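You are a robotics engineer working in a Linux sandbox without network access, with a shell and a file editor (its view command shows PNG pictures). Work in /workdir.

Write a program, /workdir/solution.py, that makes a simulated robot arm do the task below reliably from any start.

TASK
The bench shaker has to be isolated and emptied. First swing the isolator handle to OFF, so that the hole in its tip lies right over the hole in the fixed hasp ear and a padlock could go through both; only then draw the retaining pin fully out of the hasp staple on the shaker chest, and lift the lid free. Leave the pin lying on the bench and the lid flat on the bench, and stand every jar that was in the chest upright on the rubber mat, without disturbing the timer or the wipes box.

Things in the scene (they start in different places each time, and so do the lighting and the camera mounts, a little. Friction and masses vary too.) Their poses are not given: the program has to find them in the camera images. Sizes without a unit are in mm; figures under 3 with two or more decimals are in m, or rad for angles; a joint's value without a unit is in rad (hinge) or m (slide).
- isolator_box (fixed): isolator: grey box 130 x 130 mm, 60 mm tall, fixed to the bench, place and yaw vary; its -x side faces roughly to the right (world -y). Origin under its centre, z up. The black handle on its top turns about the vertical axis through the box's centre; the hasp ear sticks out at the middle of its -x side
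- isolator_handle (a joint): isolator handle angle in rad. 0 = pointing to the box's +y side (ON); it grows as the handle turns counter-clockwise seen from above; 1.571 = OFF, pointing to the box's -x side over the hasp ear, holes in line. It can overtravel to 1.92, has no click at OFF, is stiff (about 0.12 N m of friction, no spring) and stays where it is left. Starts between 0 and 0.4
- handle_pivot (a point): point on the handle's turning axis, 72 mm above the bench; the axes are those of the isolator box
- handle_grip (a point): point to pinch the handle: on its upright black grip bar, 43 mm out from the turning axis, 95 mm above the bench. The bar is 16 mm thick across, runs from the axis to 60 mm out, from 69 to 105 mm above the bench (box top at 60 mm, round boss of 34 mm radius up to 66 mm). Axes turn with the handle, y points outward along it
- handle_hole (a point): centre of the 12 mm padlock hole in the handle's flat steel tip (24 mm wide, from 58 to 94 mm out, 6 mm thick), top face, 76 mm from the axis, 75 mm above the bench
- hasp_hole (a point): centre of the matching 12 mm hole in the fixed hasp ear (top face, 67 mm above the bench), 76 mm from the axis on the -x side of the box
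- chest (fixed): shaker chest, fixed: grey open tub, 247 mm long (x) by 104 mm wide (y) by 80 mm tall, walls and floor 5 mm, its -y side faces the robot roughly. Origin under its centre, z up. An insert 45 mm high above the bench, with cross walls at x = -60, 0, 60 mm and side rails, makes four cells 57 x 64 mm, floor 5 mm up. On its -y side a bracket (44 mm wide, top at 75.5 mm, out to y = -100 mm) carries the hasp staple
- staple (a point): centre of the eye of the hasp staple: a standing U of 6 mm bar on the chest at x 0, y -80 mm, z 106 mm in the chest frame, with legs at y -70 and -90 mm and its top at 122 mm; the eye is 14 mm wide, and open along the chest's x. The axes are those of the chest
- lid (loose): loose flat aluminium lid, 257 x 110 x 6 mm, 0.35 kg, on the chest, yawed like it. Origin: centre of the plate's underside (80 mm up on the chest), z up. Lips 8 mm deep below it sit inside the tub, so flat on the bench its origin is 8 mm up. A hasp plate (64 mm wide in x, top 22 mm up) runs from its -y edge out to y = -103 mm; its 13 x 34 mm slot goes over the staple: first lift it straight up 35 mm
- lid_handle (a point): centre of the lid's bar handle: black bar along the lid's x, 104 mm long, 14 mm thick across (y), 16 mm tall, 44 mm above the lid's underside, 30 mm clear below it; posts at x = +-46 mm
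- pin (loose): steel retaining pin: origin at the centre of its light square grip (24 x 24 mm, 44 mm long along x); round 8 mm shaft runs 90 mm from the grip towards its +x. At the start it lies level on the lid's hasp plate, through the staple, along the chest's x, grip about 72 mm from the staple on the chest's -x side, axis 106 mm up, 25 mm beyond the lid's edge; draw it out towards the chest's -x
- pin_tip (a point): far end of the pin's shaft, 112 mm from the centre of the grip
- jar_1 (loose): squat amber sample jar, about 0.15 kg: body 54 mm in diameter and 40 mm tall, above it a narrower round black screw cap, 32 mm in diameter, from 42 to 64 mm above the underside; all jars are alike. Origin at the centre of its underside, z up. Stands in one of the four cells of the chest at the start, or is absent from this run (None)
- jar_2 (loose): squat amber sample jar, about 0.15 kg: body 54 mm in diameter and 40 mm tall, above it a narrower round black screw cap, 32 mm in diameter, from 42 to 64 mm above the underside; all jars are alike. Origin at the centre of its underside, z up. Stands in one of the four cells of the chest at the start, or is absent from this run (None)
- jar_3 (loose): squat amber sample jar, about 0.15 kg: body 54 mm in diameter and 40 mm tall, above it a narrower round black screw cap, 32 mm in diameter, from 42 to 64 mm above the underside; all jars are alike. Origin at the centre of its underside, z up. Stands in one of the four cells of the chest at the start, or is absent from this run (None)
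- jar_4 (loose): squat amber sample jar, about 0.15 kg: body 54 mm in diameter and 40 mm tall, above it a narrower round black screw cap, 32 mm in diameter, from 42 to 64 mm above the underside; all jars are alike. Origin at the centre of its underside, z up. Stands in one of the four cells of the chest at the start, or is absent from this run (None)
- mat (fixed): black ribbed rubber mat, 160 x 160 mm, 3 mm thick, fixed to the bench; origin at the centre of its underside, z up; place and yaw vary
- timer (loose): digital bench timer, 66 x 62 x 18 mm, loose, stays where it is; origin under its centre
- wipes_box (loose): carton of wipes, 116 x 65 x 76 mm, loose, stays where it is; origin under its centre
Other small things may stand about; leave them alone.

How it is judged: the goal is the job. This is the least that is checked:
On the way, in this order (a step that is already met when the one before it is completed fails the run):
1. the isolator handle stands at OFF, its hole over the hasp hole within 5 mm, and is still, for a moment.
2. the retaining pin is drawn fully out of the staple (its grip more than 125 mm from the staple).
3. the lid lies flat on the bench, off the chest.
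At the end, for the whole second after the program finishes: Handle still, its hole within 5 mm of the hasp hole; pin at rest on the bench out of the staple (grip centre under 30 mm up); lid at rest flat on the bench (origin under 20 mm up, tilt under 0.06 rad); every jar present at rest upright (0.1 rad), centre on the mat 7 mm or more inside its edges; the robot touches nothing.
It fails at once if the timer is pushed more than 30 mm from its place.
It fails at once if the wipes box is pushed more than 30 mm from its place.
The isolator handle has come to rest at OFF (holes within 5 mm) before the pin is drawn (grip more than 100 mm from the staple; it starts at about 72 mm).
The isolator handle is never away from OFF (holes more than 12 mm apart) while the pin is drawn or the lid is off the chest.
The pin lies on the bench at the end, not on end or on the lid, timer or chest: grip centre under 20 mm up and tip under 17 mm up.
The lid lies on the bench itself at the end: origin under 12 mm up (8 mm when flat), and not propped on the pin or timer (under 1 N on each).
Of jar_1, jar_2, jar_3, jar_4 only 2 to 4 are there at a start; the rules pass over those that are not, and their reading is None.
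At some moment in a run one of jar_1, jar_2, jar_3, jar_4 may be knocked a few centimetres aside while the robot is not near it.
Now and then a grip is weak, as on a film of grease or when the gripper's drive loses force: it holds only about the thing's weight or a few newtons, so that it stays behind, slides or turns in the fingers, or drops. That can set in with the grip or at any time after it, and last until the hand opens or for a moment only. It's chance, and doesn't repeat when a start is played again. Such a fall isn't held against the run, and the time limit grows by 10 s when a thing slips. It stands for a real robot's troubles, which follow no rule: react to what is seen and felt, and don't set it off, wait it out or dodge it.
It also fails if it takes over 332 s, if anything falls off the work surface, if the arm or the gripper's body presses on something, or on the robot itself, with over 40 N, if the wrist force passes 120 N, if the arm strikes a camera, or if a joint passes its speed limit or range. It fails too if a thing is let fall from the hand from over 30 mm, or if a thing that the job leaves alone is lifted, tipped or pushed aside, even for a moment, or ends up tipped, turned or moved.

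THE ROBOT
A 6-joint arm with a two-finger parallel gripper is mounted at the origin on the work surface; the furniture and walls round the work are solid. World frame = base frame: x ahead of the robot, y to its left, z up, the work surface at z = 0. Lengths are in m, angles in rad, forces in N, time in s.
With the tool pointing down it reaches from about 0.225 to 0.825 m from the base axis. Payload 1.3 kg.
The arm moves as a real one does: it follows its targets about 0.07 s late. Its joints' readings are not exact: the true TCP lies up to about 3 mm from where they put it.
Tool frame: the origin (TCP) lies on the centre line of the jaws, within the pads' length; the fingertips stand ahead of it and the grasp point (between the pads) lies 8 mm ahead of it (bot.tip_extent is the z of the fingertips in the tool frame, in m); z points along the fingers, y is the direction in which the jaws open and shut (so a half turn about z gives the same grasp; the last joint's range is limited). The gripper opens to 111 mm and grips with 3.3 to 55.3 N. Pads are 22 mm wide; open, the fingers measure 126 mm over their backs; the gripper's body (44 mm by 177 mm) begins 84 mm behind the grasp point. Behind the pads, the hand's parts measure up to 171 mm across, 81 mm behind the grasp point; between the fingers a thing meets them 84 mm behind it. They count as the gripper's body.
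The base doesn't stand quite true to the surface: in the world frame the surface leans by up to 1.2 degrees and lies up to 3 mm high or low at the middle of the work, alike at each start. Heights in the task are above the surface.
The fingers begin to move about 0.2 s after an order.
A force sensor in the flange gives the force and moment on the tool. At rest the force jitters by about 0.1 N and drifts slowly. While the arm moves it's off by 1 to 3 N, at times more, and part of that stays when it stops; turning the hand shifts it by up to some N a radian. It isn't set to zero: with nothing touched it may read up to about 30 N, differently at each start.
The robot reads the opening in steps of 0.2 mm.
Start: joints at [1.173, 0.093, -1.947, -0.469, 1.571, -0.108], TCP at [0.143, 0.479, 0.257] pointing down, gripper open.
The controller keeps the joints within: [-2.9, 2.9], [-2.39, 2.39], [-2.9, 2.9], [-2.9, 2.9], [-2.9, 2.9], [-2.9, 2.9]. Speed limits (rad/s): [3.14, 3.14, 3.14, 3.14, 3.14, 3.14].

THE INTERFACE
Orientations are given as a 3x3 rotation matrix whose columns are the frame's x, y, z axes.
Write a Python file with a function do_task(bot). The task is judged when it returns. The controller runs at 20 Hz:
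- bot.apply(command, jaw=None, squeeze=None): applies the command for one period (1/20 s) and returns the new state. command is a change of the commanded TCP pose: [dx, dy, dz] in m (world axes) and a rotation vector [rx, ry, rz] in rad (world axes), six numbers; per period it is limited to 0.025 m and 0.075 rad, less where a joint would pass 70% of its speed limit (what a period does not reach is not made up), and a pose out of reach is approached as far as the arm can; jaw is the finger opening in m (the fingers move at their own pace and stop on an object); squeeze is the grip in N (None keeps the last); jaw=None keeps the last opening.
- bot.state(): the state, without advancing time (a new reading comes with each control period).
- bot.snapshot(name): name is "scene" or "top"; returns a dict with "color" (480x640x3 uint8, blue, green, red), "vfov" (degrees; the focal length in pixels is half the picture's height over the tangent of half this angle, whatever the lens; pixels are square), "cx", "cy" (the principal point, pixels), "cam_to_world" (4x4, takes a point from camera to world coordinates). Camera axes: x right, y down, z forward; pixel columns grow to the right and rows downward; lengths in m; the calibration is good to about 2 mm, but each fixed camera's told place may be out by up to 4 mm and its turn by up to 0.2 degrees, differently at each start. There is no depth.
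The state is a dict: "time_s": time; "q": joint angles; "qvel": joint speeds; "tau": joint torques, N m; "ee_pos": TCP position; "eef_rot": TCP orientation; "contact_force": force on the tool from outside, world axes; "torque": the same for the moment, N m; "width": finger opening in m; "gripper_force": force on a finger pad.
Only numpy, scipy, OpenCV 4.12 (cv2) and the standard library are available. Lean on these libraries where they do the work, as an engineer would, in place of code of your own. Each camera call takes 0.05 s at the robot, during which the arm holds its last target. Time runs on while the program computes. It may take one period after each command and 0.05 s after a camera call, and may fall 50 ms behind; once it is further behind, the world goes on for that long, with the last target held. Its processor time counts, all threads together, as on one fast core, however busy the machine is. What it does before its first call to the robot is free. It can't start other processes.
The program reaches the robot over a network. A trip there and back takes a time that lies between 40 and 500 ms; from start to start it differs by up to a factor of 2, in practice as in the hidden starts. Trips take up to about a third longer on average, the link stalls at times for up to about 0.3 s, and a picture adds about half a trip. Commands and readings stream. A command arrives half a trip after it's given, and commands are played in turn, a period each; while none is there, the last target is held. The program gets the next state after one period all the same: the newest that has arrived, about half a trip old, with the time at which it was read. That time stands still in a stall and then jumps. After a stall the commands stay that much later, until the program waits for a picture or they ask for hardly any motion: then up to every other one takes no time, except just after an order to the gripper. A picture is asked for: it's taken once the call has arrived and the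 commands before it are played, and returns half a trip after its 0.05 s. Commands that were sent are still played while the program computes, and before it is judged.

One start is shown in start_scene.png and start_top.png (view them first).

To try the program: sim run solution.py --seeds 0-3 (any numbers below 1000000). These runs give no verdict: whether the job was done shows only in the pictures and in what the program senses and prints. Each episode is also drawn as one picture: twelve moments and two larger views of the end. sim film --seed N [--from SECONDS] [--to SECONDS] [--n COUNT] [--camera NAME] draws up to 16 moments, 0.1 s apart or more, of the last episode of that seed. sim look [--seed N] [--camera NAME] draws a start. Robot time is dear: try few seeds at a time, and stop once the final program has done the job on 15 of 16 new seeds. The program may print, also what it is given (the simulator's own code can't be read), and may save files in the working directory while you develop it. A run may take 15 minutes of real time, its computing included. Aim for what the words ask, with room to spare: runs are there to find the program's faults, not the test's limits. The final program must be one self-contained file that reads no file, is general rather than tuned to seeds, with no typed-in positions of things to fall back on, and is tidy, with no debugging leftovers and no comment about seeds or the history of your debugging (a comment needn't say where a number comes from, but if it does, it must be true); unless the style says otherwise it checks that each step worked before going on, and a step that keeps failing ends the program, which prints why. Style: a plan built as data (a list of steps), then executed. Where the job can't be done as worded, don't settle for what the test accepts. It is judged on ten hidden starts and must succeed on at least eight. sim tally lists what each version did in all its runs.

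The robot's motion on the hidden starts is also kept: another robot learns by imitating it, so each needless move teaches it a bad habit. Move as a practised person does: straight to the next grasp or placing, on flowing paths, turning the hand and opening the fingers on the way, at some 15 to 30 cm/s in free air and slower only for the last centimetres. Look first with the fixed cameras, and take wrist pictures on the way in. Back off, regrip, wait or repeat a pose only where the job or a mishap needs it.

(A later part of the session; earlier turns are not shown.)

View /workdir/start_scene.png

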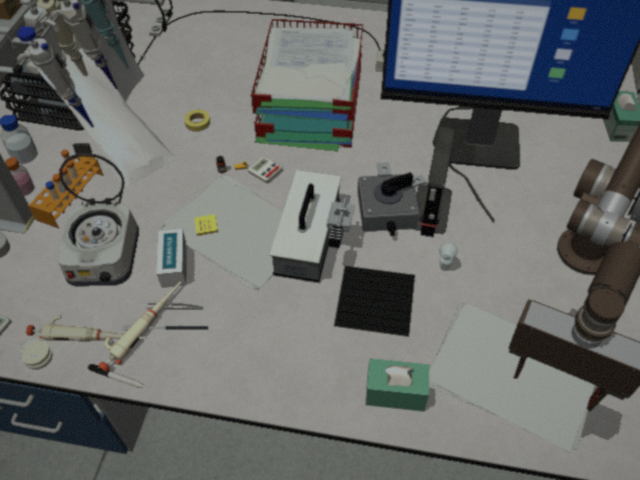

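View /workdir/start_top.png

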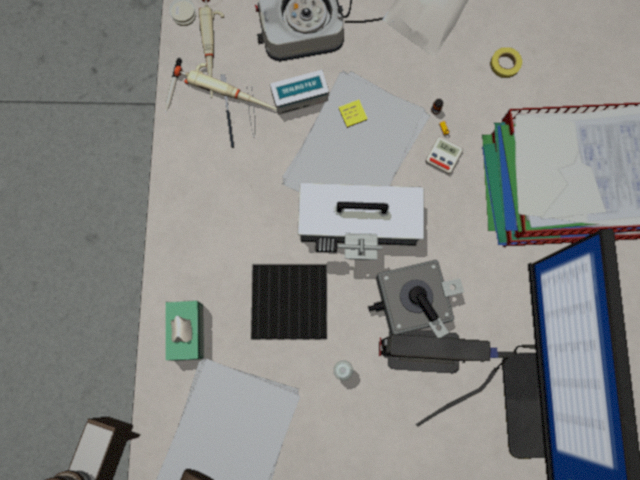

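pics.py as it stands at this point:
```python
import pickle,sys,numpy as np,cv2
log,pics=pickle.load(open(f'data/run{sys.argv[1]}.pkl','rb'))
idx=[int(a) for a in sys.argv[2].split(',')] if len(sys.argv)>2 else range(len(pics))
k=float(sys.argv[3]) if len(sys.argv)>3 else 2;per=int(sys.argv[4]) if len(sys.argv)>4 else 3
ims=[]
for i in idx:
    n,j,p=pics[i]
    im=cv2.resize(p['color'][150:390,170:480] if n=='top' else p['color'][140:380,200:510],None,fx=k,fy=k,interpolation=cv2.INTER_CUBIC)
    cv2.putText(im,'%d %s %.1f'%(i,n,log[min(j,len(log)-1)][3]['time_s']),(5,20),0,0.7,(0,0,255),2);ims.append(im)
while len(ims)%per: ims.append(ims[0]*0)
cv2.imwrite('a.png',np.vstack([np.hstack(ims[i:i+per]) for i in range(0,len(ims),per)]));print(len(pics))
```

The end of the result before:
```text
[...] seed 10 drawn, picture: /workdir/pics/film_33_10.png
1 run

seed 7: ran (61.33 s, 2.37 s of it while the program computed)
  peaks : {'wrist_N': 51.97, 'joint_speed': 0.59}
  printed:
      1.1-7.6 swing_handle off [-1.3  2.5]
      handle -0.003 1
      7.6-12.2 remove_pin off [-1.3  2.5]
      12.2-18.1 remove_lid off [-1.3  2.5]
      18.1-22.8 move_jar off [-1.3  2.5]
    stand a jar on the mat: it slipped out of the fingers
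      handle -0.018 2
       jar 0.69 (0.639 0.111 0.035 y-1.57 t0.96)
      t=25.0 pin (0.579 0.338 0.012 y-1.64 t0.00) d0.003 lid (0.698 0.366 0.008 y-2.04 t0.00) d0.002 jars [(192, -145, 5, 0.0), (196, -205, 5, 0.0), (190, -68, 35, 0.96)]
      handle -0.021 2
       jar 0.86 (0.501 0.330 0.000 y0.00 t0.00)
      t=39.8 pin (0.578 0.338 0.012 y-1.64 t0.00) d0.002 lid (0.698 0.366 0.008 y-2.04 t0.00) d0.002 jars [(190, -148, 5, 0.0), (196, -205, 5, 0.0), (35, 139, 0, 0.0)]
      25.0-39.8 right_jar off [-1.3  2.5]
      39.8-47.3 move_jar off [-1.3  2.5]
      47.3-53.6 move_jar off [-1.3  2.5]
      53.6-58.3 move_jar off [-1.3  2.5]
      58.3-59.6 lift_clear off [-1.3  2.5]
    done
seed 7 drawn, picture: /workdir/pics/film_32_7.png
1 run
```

```bash
cd /workdir; for s in 9 10 7; do cp data/run$s.pkl data/runh$s.pkl; done; python3 - <<'E'
import pickle,numpy as np
np.set_printoptions(precision=2,suppress=True,linewidth=200)
for s,a,b,k in ((9,32,37,4),(10,29,53,8),(7,27,40,6)):
    log,pics=pickle.load(open(f'data/run{s}.pkl','rb'));print(s,[(i,p[0],round(log[min(p[1],len(log)-1)][3]['time_s'])) for i,p in enumerate(pics)])
    f0=log[0][3]['contact_force']
    for i,l in enumerate(log):
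        st=l[3]
        if a<st['time_s']<b and i%k==0: print('%.1f'%st['time_s'],st['q'],(st['ee_pos']*1000).round(),st['eef_rot'][:,2],(st['contact_force']-f0).round(),round(st['width']*1000))
E
sim film --seed 10 --from 29 --to 53 --n 16; python3 pics.py 9 8,9 3 2; cp a.png b5.png; python3 pics.py 10 6,7 3 2; python3 -c "
import cv2,numpy as np
cv2.imwrite('b.png',np.vstack([cv2.imread('b5.png'),cv2.imread('a.png')]))"
```

View /workdir/b.png

```text
9 [(0, 'top', 1), (1, 'scene', 1), (2, 'top', 10), (3, 'top', 15), (4, 'top', 18), (5, 'top', 20), (6, 'top', 23), (7, 'top', 26), (8, 'top', 33), (9, 'scene', 33)]
32.9 [ 1.18  0.09 -1.95 -0.47  1.57 -0.1 ] [140. 480. 257.] [-0. -0. -1.] [0. 1. 0.] 48
33.1 [ 1.18  0.09 -1.95 -0.47  1.57 -0.1 ] [140. 480. 257.] [-0.  0. -1.] [-0.  0.  0.] 48
33.3 [ 1.14  0.08 -1.98 -0.48  1.58 -0.07] [152. 466. 253.] [-0.01 -0.   -1.  ] [1. 1. 2.] 66
33.5 [ 1.05  0.03 -2.06 -0.51  1.57 -0.02] [183. 430. 245.] [-0.  0. -1.] [ 0. -1.  0.] 72
33.7 [ 0.96 -0.   -2.11 -0.54  1.57  0.03] [211. 398. 239.] [-0.  0. -1.] [1. 0. 1.] 72
33.9 [ 0.86 -0.03 -2.17 -0.57  1.58  0.07] [242. 362. 231.] [-0.    0.01 -1.  ] [ 2. -1.  2.] 72
34.1 [ 0.74 -0.04 -2.21 -0.6   1.58  0.11] [272. 325. 223.] [-0.    0.01 -1.  ] [ 0. -0.  2.] 72
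34.3 [ 0.64 -0.04 -2.24 -0.63  1.58  0.14] [301. 292. 216.] [-0.    0.01 -1.  ] [-1. -1.  0.] 72
34.5 [ 0.53 -0.04 -2.25 -0.66  1.58  0.18] [330. 257. 211.] [ 0.01  0.02 -1.  ] [-2.  0. -0.] 72
34.7 [ 0.42 -0.01 -2.26 -0.69  1.58  0.21] [360. 223. 204.] [ 0.01  0.02 -1.  ] [-0.  0.  3.] 72
34.9 [ 0.32  0.02 -2.26 -0.72  1.58  0.26] [386. 187. 193.] [ 0.    0.01 -1.  ] [-2. -3.  0.] 72
35.1 [ 0.22  0.08 -2.24 -0.74  1.59  0.31] [416. 151. 184.] [ 0.    0.01 -1.  ] [-3. -1.  1.] 72
35.3 [ 0.14  0.13 -2.2  -0.77  1.59  0.36] [443. 119. 177.] [ 0.    0.02 -1.  ] [-1. -0.  2.] 72
35.5 [ 0.07  0.19 -2.17 -0.8   1.59  0.41] [469.  90. 164.] [ 0.01  0.02 -1.  ] [-4.  0.  1.] 72
35.7 [ 0.01  0.34 -2.17 -0.95  1.58  0.47] [497.  58. 120.] [ 0.01  0.01 -1.  ] [-2. -0.  1.] 72
10 [(0, 'top', 1), (1, 'scene', 1), (2, 'top', 9), (3, 'top', 14), (4, 'top', 17), (5, 'top', 20), (6, 'top', 26), (7, 'scene', 26), (8, 'top', 38), (9, 'scene', 38), (10, 'top', 51), (11, 'scene', 51)]
29.1 [ 0.17  0.31 -1.97 -0.72  1.58  0.  ] [524. 148. 173.] [ 0.01  0.01 -1.  ] [ 2.  1. -2.] 72
29.4 [ 0.08  0.52 -1.92 -0.88  1.58  0.06] [576. 100. 101.] [ 0.01  0.01 -1.  ] [ 2.  1. -3.] 72
29.8 [ 0.08  0.62 -1.94 -1.    1.59  0.07] [579. 103.  57.] [ 0.01  0.02 -1.  ] [0. 1. 0.] 72
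30.2 [ 0.08  0.65 -1.95 -1.04  1.58  0.08] [577. 104.  40.] [ 0.01  0.01 -1.  ] [1. 2. 4.] 72
30.6 [ 0.09  0.66 -1.95 -1.07  1.57  0.09] [582. 104.  39.] [ 0.03  0.   -1.  ] [-14.   3.  30.] 72
31.1 [ 0.08  0.67 -1.95 -1.07  1.56  0.09] [582.  96.  38.] [ 0.03 -0.01 -1.  ] [-13.  -1.  28.] 54
31.4 [ 0.07  0.65 -1.95 -1.02  1.58  0.07] [575.  97.  40.] [-0.    0.01 -1.  ] [ 1.  0. -3.] 54
31.8 [ 0.08  0.56 -1.93 -0.92  1.59  0.07] [572. 104.  79.] [-0.01  0.02 -1.  ] [ 0.  2. -4.] 54
32.2 [ 0.07  0.64 -1.95 -1.02  1.58  0.07] [574.  98.  42.] [-0.    0.01 -1.  ] [ 1.  1. -3.] 54
32.6 [ 0.08  0.65 -1.95 -1.03  1.6   0.07] [575. 105.  41.] [ 0.    0.03 -1.  ] [1. 8. 1.] 70
33.0 [ 0.08  0.56 -1.94 -0.9   1.6   0.08] [567. 103.  74.] [-0.03  0.03 -1.  ] [-0.  6. -5.] 74
33.5 [ 0.07  0.35 -1.82 -0.58  1.58  0.07] [570.  94. 195.] [-0.02  0.01 -1.  ] [ 3.  1. -0.] 74
33.8 [ 0.15  0.2  -1.86 -0.48  1.58  0.01] [523. 134. 243.] [-0.01  0.01 -1.  ] [ 2. -0. -1.] 74
34.2 [ 0.32  0.09 -1.99 -0.5   1.58 -0.05] [445. 207. 245.] [-0.01  0.   -1.  ] [0. 1. 0.] 74
34.6 [ 0.51  0.02 -2.06 -0.5   1.57 -0.07] [372. 273. 248.] [-0.01  0.   -1.  ] [1. 1. 0.] 74
35.0 [ 0.72 -0.01 -2.08 -0.49  1.57 -0.08] [301. 339. 251.] [-0.  0. -1.] [-1.  1.  0.] 74
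35.5 [ 0.96  0.01 -2.05 -0.49  1.57 -0.08] [219. 407. 252.] [-0. -0. -1.] [ 0. -1. -1.] 74
38.1 [ 1.18  0.09 -1.95 -0.47  1.57 -0.11] [142. 479. 257.] [ 0.  0. -1.] [-1. -0. -0.] 74
38.5 [ 1.14  0.09 -1.96 -0.48  1.57 -0.09] [155. 472. 253.] [-0. -0. -1.] [-1. -0. -0.] 72
39.0 [ 0.96  0.08 -2.05 -0.55  1.57 -0.05] [227. 421. 232.] [-0. -0. -1.] [-2.  2. -1.] 72
39.3 [ 0.76  0.09 -2.1  -0.63  1.57 -0.  ] [303. 366. 215.] [ 0.01  0.01 -1.  ] [ 1.  1. -2.] 72
39.7 [ 0.58  0.16 -2.1  -0.7   1.58  0.06] [376. 310. 190.] [-0.    0.01 -1.  ] [ 0. -0. -3.] 72
40.1 [ 0.4   0.28 -2.04 -0.75  1.58  0.14] [455. 254. 167.] [-0.    0.01 -1.  ] [1. 0. 0.] 72
40.5 [ 0.27  0.41 -1.94 -0.78  1.58  0.24] [530. 202. 143.] [ 0.01  0.01 -1.  ] [ 2. -1.  1.] 72
40.9 [ 0.21  0.6  -1.91 -0.95  1.58  0.29] [566. 178.  71.] [ 0.01  0.01 -1.  ] [ 1.  2. -1.] 72
41.3 [ 0.22  0.64 -1.93 -1.01  1.59  0.29] [563. 183.  50.] [ 0.01  0.02 -1.  ] [ 1. -0. -1.] 72
41.7 [ 0.22  0.68 -1.93 -1.05  1.58  0.29] [563. 182.  33.] [ 0.01  0.01 -1.  ] [ 2.  0. -1.] 72
42.1 [ 0.22  0.68 -1.93 -1.05  1.59  0.29] [563. 182.  31.] [ 0.01  0.02 -1.  ] [ 1.  1. -1.] 61
42.5 [ 0.22  0.68 -1.93 -1.04  1.59  0.29] [560. 182.  31.] [-0.    0.01 -1.  ] [ 1.  0. -3.] 53
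43.0 [ 0.22  0.54 -1.91 -0.87  1.59  0.29] [557. 181.  94.] [-0.01  0.01 -1.  ] [-1.  3. -3.] 53
43.3 [ 0.25  0.41 -1.83 -0.67  1.58  0.25] [556. 197. 169.] [ 0.    0.01 -1.  ] [ 1.  1. -1.] 53
43.7 [ 0.41  0.43 -1.78 -0.66  1.59  0.1 ] [530. 293. 174.] [ 0.01  0.02 -1.  ] [ 1. -0. -2.] 53
44.1 [ 0.51  0.48 -1.72 -0.64  1.59 -0.01] [516. 354. 171.] [ 0.    0.02 -1.  ] [ 0.  1. -2.] 53
44.5 [ 0.51  0.51 -1.64 -0.5   1.58 -0.01] [518. 355. 166.] [-0.07 -0.03 -1.  ] [-0.  1. -2.] 53
45.0 [ 0.51  0.67 -1.28  0.04  1.57 -0.01] [522. 356. 151.] [-0.36 -0.2  -0.91] [ 0.  1. -3.] 53
45.4 [ 0.51  0.94 -0.8   0.6   1.57 -0.01] [524. 359. 134.] [-0.61 -0.34 -0.71] [-1.  1.  0.] 53
45.7 [ 0.52  1.35 -0.06  1.21  1.57 -0.01] [527. 361. 112.] [-0.75 -0.42 -0.51] [-1.  0.  0.] 53
46.1 [ 0.52  1.34 -0.24  1.05  1.57 -0.01] [525. 361.  55.] [-0.76 -0.43 -0.49] [-0.  0. -2.] 53
46.5 [ 0.52  1.34 -0.29  1.    1.57 -0.01] [525. 361.  41.] [-0.76 -0.43 -0.49] [-0.  1. -1.] 53
46.9 [ 0.52  1.34 -0.29  1.    1.57 -0.01] [525. 362.  44.] [-0.76 -0.43 -0.49] [ 0.  0. -0.] 70
47.4 [ 0.52  1.34 -0.29  1.    1.57 -0.01] [525. 361.  44.] [-0.76 -0.43 -0.49] [-0.  1. -0.] 76
47.7 [ 0.52  1.33 -0.2   1.1   1.57 -0.01] [523. 360.  79.] [-0.76 -0.43 -0.48] [-0. -0. -1.] 76
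48.0 [ 0.52  1.31 -0.01  1.31  1.57 -0.01] [514. 355. 155.] [-0.76 -0.43 -0.49] [-2.  1. -1.] 76
48.5 [ 0.53  1.36  0.43  1.6   1.57 -0.05] [485. 348. 248.] [-0.7  -0.42 -0.57] [1. 0. 1.] 76
49.0 [ 0.67  1.56  1.1   1.83  1.59 -0.12] [391. 384. 254.] [-0.52 -0.4  -0.75] [-1.  0. -0.] 76
49.4 [ 0.81  1.64  1.5   1.89  1.6  -0.15] [305. 410. 257.] [-0.33 -0.3  -0.89] [ 1. -0. -1.] 76
49.7 [ 0.98  1.69  1.79  1.89  1.61 -0.14] [219. 436. 259.] [-0.15 -0.16 -0.98] [0. 0. 1.] 76
50.7 [ 1.19  1.76  2.02  1.79  1.57 -0.09] [127. 468. 255.] [ 0.01  0.03 -1.  ] [ 0.  0. -0.] 76
51.1 [ 1.17  1.76  2.05  1.82  1.58 -0.12] [135. 458. 253.] [ 0.01  0.04 -1.  ] [-0. -0. -0.] 65
51.5 [ 1.06  1.76  2.12  1.9   1.58 -0.25] [169. 420. 244.] [ 0.    0.03 -1.  ] [-1. -1.  0.] 54
52.0 [ 0.8   1.76  2.24  2.02  1.58 -0.53] [248. 335. 228.] [ 0.01  0.03 -1.  ] [-1. -1.  0.] 54
52.4 [ 0.52  1.78  2.28  2.04  1.59 -0.84] [321. 252. 217.] [ 0.02  0.04 -1.  ] [-1.  0.  0.] 54
52.8 [ 0.27  1.85  2.26  1.95  1.6  -1.13] [395. 170. 203.] [ 0.02  0.04 -1.  ] [-2.  2. -1.] 54
7 [(0, 'top', 1), (1, 'scene', 1), (2, 'top', 10), (3, 'top', 15), (4, 'top', 18), (5, 'top', 21), (6, 'top', 28), (7, 'scene', 28), (8, 'top', 41), (9, 'scene', 41), (10, 'top', 44), (11, 'top', 48), (12, 'top', 51), (13, 'top', 54), (14, 'top', 56), (15, 'top', 59), (16, 'scene', 60)]
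27.8 [ 1.18  0.1  -1.94 -0.47  1.57 -0.1 ] [141. 482. 258.] [ 0. -0. -1.] [ 0. -0. -1.] 48
28.1 [ 1.14  0.09 -1.96 -0.48  1.57 -0.15] [157. 471. 252.] [-0. -0. -1.] [-2.  1. -0.] 68
28.4 [ 1.    0.06 -2.04 -0.53  1.57 -0.32] [213. 428. 239.] [-0.  0. -1.] [-2.  0.  0.] 72
28.7 [ 0.81  0.06 -2.1  -0.59  1.57 -0.54] [280. 375. 225.] [ 0.    0.01 -1.  ] [-0. -1. -3.] 72
29.0 [ 0.66  0.09 -2.11 -0.64  1.57 -0.72] [336. 331. 214.] [ 0.01  0.01 -1.  ] [-1. -1.  1.] 72
29.3 [ 0.48  0.16 -2.1  -0.7   1.58 -0.94] [406. 272. 192.] [ 0.    0.01 -1.  ] [-0.  1.  0.] 72
29.6 [ 0.33  0.26 -2.03 -0.73  1.58 -1.12] [471. 222. 176.] [ 0.    0.01 -1.  ] [-1.  1.  1.] 72
29.9 [ 0.21  0.37 -1.93 -0.73  1.58 -1.27] [536. 171. 160.] [ 0.    0.01 -1.  ] [-0. -0. -2.] 72
30.2 [ 0.11  0.49 -1.79 -0.72  1.59 -1.41] [602. 121. 145.] [ 0.01  0.02 -1.  ] [ 1. -0. -1.] 72
30.5 [ 0.05  0.62 -1.73 -0.78  1.58 -1.47] [635.  89.  99.] [ 0.    0.01 -1.  ] [ 0.  0. -1.] 72
30.8 [ 0.06  0.66 -1.73 -0.84  1.58 -1.47] [638.  95.  79.] [ 0.01  0.01 -1.  ] [-1. -1. -0.] 72
31.1 [ 0.06  0.68 -1.74 -0.86  1.59 -1.47] [636.  97.  66.] [ 0.01  0.02 -1.  ] [ 0. -1. -1.] 72
31.4 [ 0.06  0.69 -1.74 -0.89  1.59 -1.47] [639.  96.  63.] [ 0.02  0.02 -1.  ] [-22.  -2.  32.] 72
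31.7 [ 0.06  0.69 -1.74 -0.89  1.59 -1.47] [638.  96.  63.] [ 0.02  0.02 -1.  ] [-25.  -3.  36.] 72
32.0 [ 0.06  0.7  -1.74 -0.91  1.59 -1.47] [642.  96.  63.] [ 0.03  0.02 -1.  ] [-3. -0. 15.] 53
32.3 [ 0.06  0.7  -1.74 -0.9   1.59 -1.47] [641.  96.  63.] [ 0.03  0.02 -1.  ] [4. 2. 7.] 53
32.6 [ 0.06  0.64 -1.73 -0.79  1.59 -1.46] [631.  96.  86.] [-0.01  0.02 -1.  ] [-1. -0. -4.] 53
32.9 [ 0.07  0.52 -1.69 -0.63  1.58 -1.41] [628.  98. 157.] [-0.    0.01 -1.  ] [-0.  0. -1.] 53
33.2 [ 0.16  0.47 -1.73 -0.62  1.58 -1.16] [602. 150. 169.] [-0.    0.01 -1.  ] [-0. -1. -4.] 53
33.5 [ 0.28  0.45 -1.77 -0.65  1.58 -0.83] [565. 223. 167.] [-0.    0.01 -1.  ] [ 2. -1. -2.] 53
33.8 [ 0.4   0.44 -1.79 -0.66  1.58 -0.53] [532. 284. 166.] [-0.    0.01 -1.  ] [-0. -2.  1.] 53
34.1 [ 0.48  0.44 -1.79 -0.67  1.59 -0.31] [505. 329. 166.] [-0.    0.02 -1.  ] [-1. -1. -0.] 53
34.4 [ 0.49  0.44 -1.77 -0.63  1.57 -0.29] [505. 332. 168.] [-0.01 -0.   -1.  ] [ 0. -1. -1.] 53
34.7 [ 0.51  0.52 -1.59 -0.33  1.52 -0.26] [506. 335. 156.] [-0.16 -0.15 -0.98] [ 1. -0. -1.] 53
35.0 [ 0.53  0.66 -1.33  0.04  1.46 -0.22] [508. 337. 139.] [-0.33 -0.32 -0.89] [ 3.  2. -2.] 53
35.3 [ 0.55  0.83 -1.05  0.4   1.42 -0.18] [510. 338. 123.] [-0.48 -0.46 -0.75] [-0. -0. -2.] 53
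35.6 [ 0.56  1.02 -0.78  0.69  1.4  -0.14] [511. 340.  97.] [-0.57 -0.56 -0.6 ] [ 1.  1. -2.] 53
35.9 [ 0.56  1.06 -0.8   0.64  1.39 -0.14] [513. 341.  66.] [-0.57 -0.57 -0.59] [ 0.  0. -2.] 53
36.2 [ 0.56  1.09 -0.82  0.59  1.39 -0.15] [511. 341.  35.] [-0.58 -0.57 -0.58] [-1. -1.  1.] 53
36.5 [ 0.56  1.09 -0.82  0.59  1.39 -0.15] [512. 341.  35.] [-0.57 -0.57 -0.59] [-3. -2. 13.] 53
36.8 [ 0.56  1.1  -0.83  0.58  1.39 -0.14] [511. 341.  28.] [-0.58 -0.57 -0.59] [ 1.  1. -3.] 73
37.1 [ 0.56  1.1  -0.83  0.58  1.39 -0.14] [511. 341.  28.] [-0.58 -0.57 -0.59] [ 1. -1. -2.] 76
37.4 [ 0.56  1.1  -0.83  0.6   1.39 -0.14] [506. 338.  32.] [-0.59 -0.58 -0.57] [ 0. -0. -4.] 76
37.7 [ 0.56  1.03 -0.76  0.73  1.39 -0.14] [508. 339.  99.] [-0.58 -0.57 -0.58] [ 1.  0. -2.] 76
38.0 [ 0.56  0.99 -0.61  0.91  1.39 -0.14] [508. 339. 175.] [-0.58 -0.57 -0.58] [ 0. -0. -1.] 76
38.3 [ 0.57  0.88 -0.62  0.94  1.39 -0.16] [496. 337. 238.] [-0.54 -0.56 -0.63] [ 3. -1. -0.] 76
38.6 [ 0.67  0.63 -1.04  0.62  1.45 -0.2 ] [422. 373. 249.] [-0.44 -0.5  -0.75] [ 1. -0. -2.] 76
38.9 [ 0.76  0.44 -1.33  0.35  1.5  -0.22] [357. 398. 252.] [-0.33 -0.41 -0.85] [ 1.  0. -2.] 76
39.2 [ 0.88  0.29 -1.57  0.09  1.55 -0.22] [289. 425. 255.] [-0.22 -0.3  -0.93] [1. 0. 1.] 76
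39.5 [ 1.    0.18 -1.76 -0.15  1.57 -0.18] [223. 451. 257.] [-0.12 -0.17 -0.98] [-0. -0. -1.] 76
39.8 [ 1.14  0.11 -1.91 -0.4   1.58 -0.12] [156. 476. 259.] [-0.02 -0.03 -1.  ] [ 0. -1. -0.] 76
picture: /workdir/pics/part_2_10.png
10
12
```

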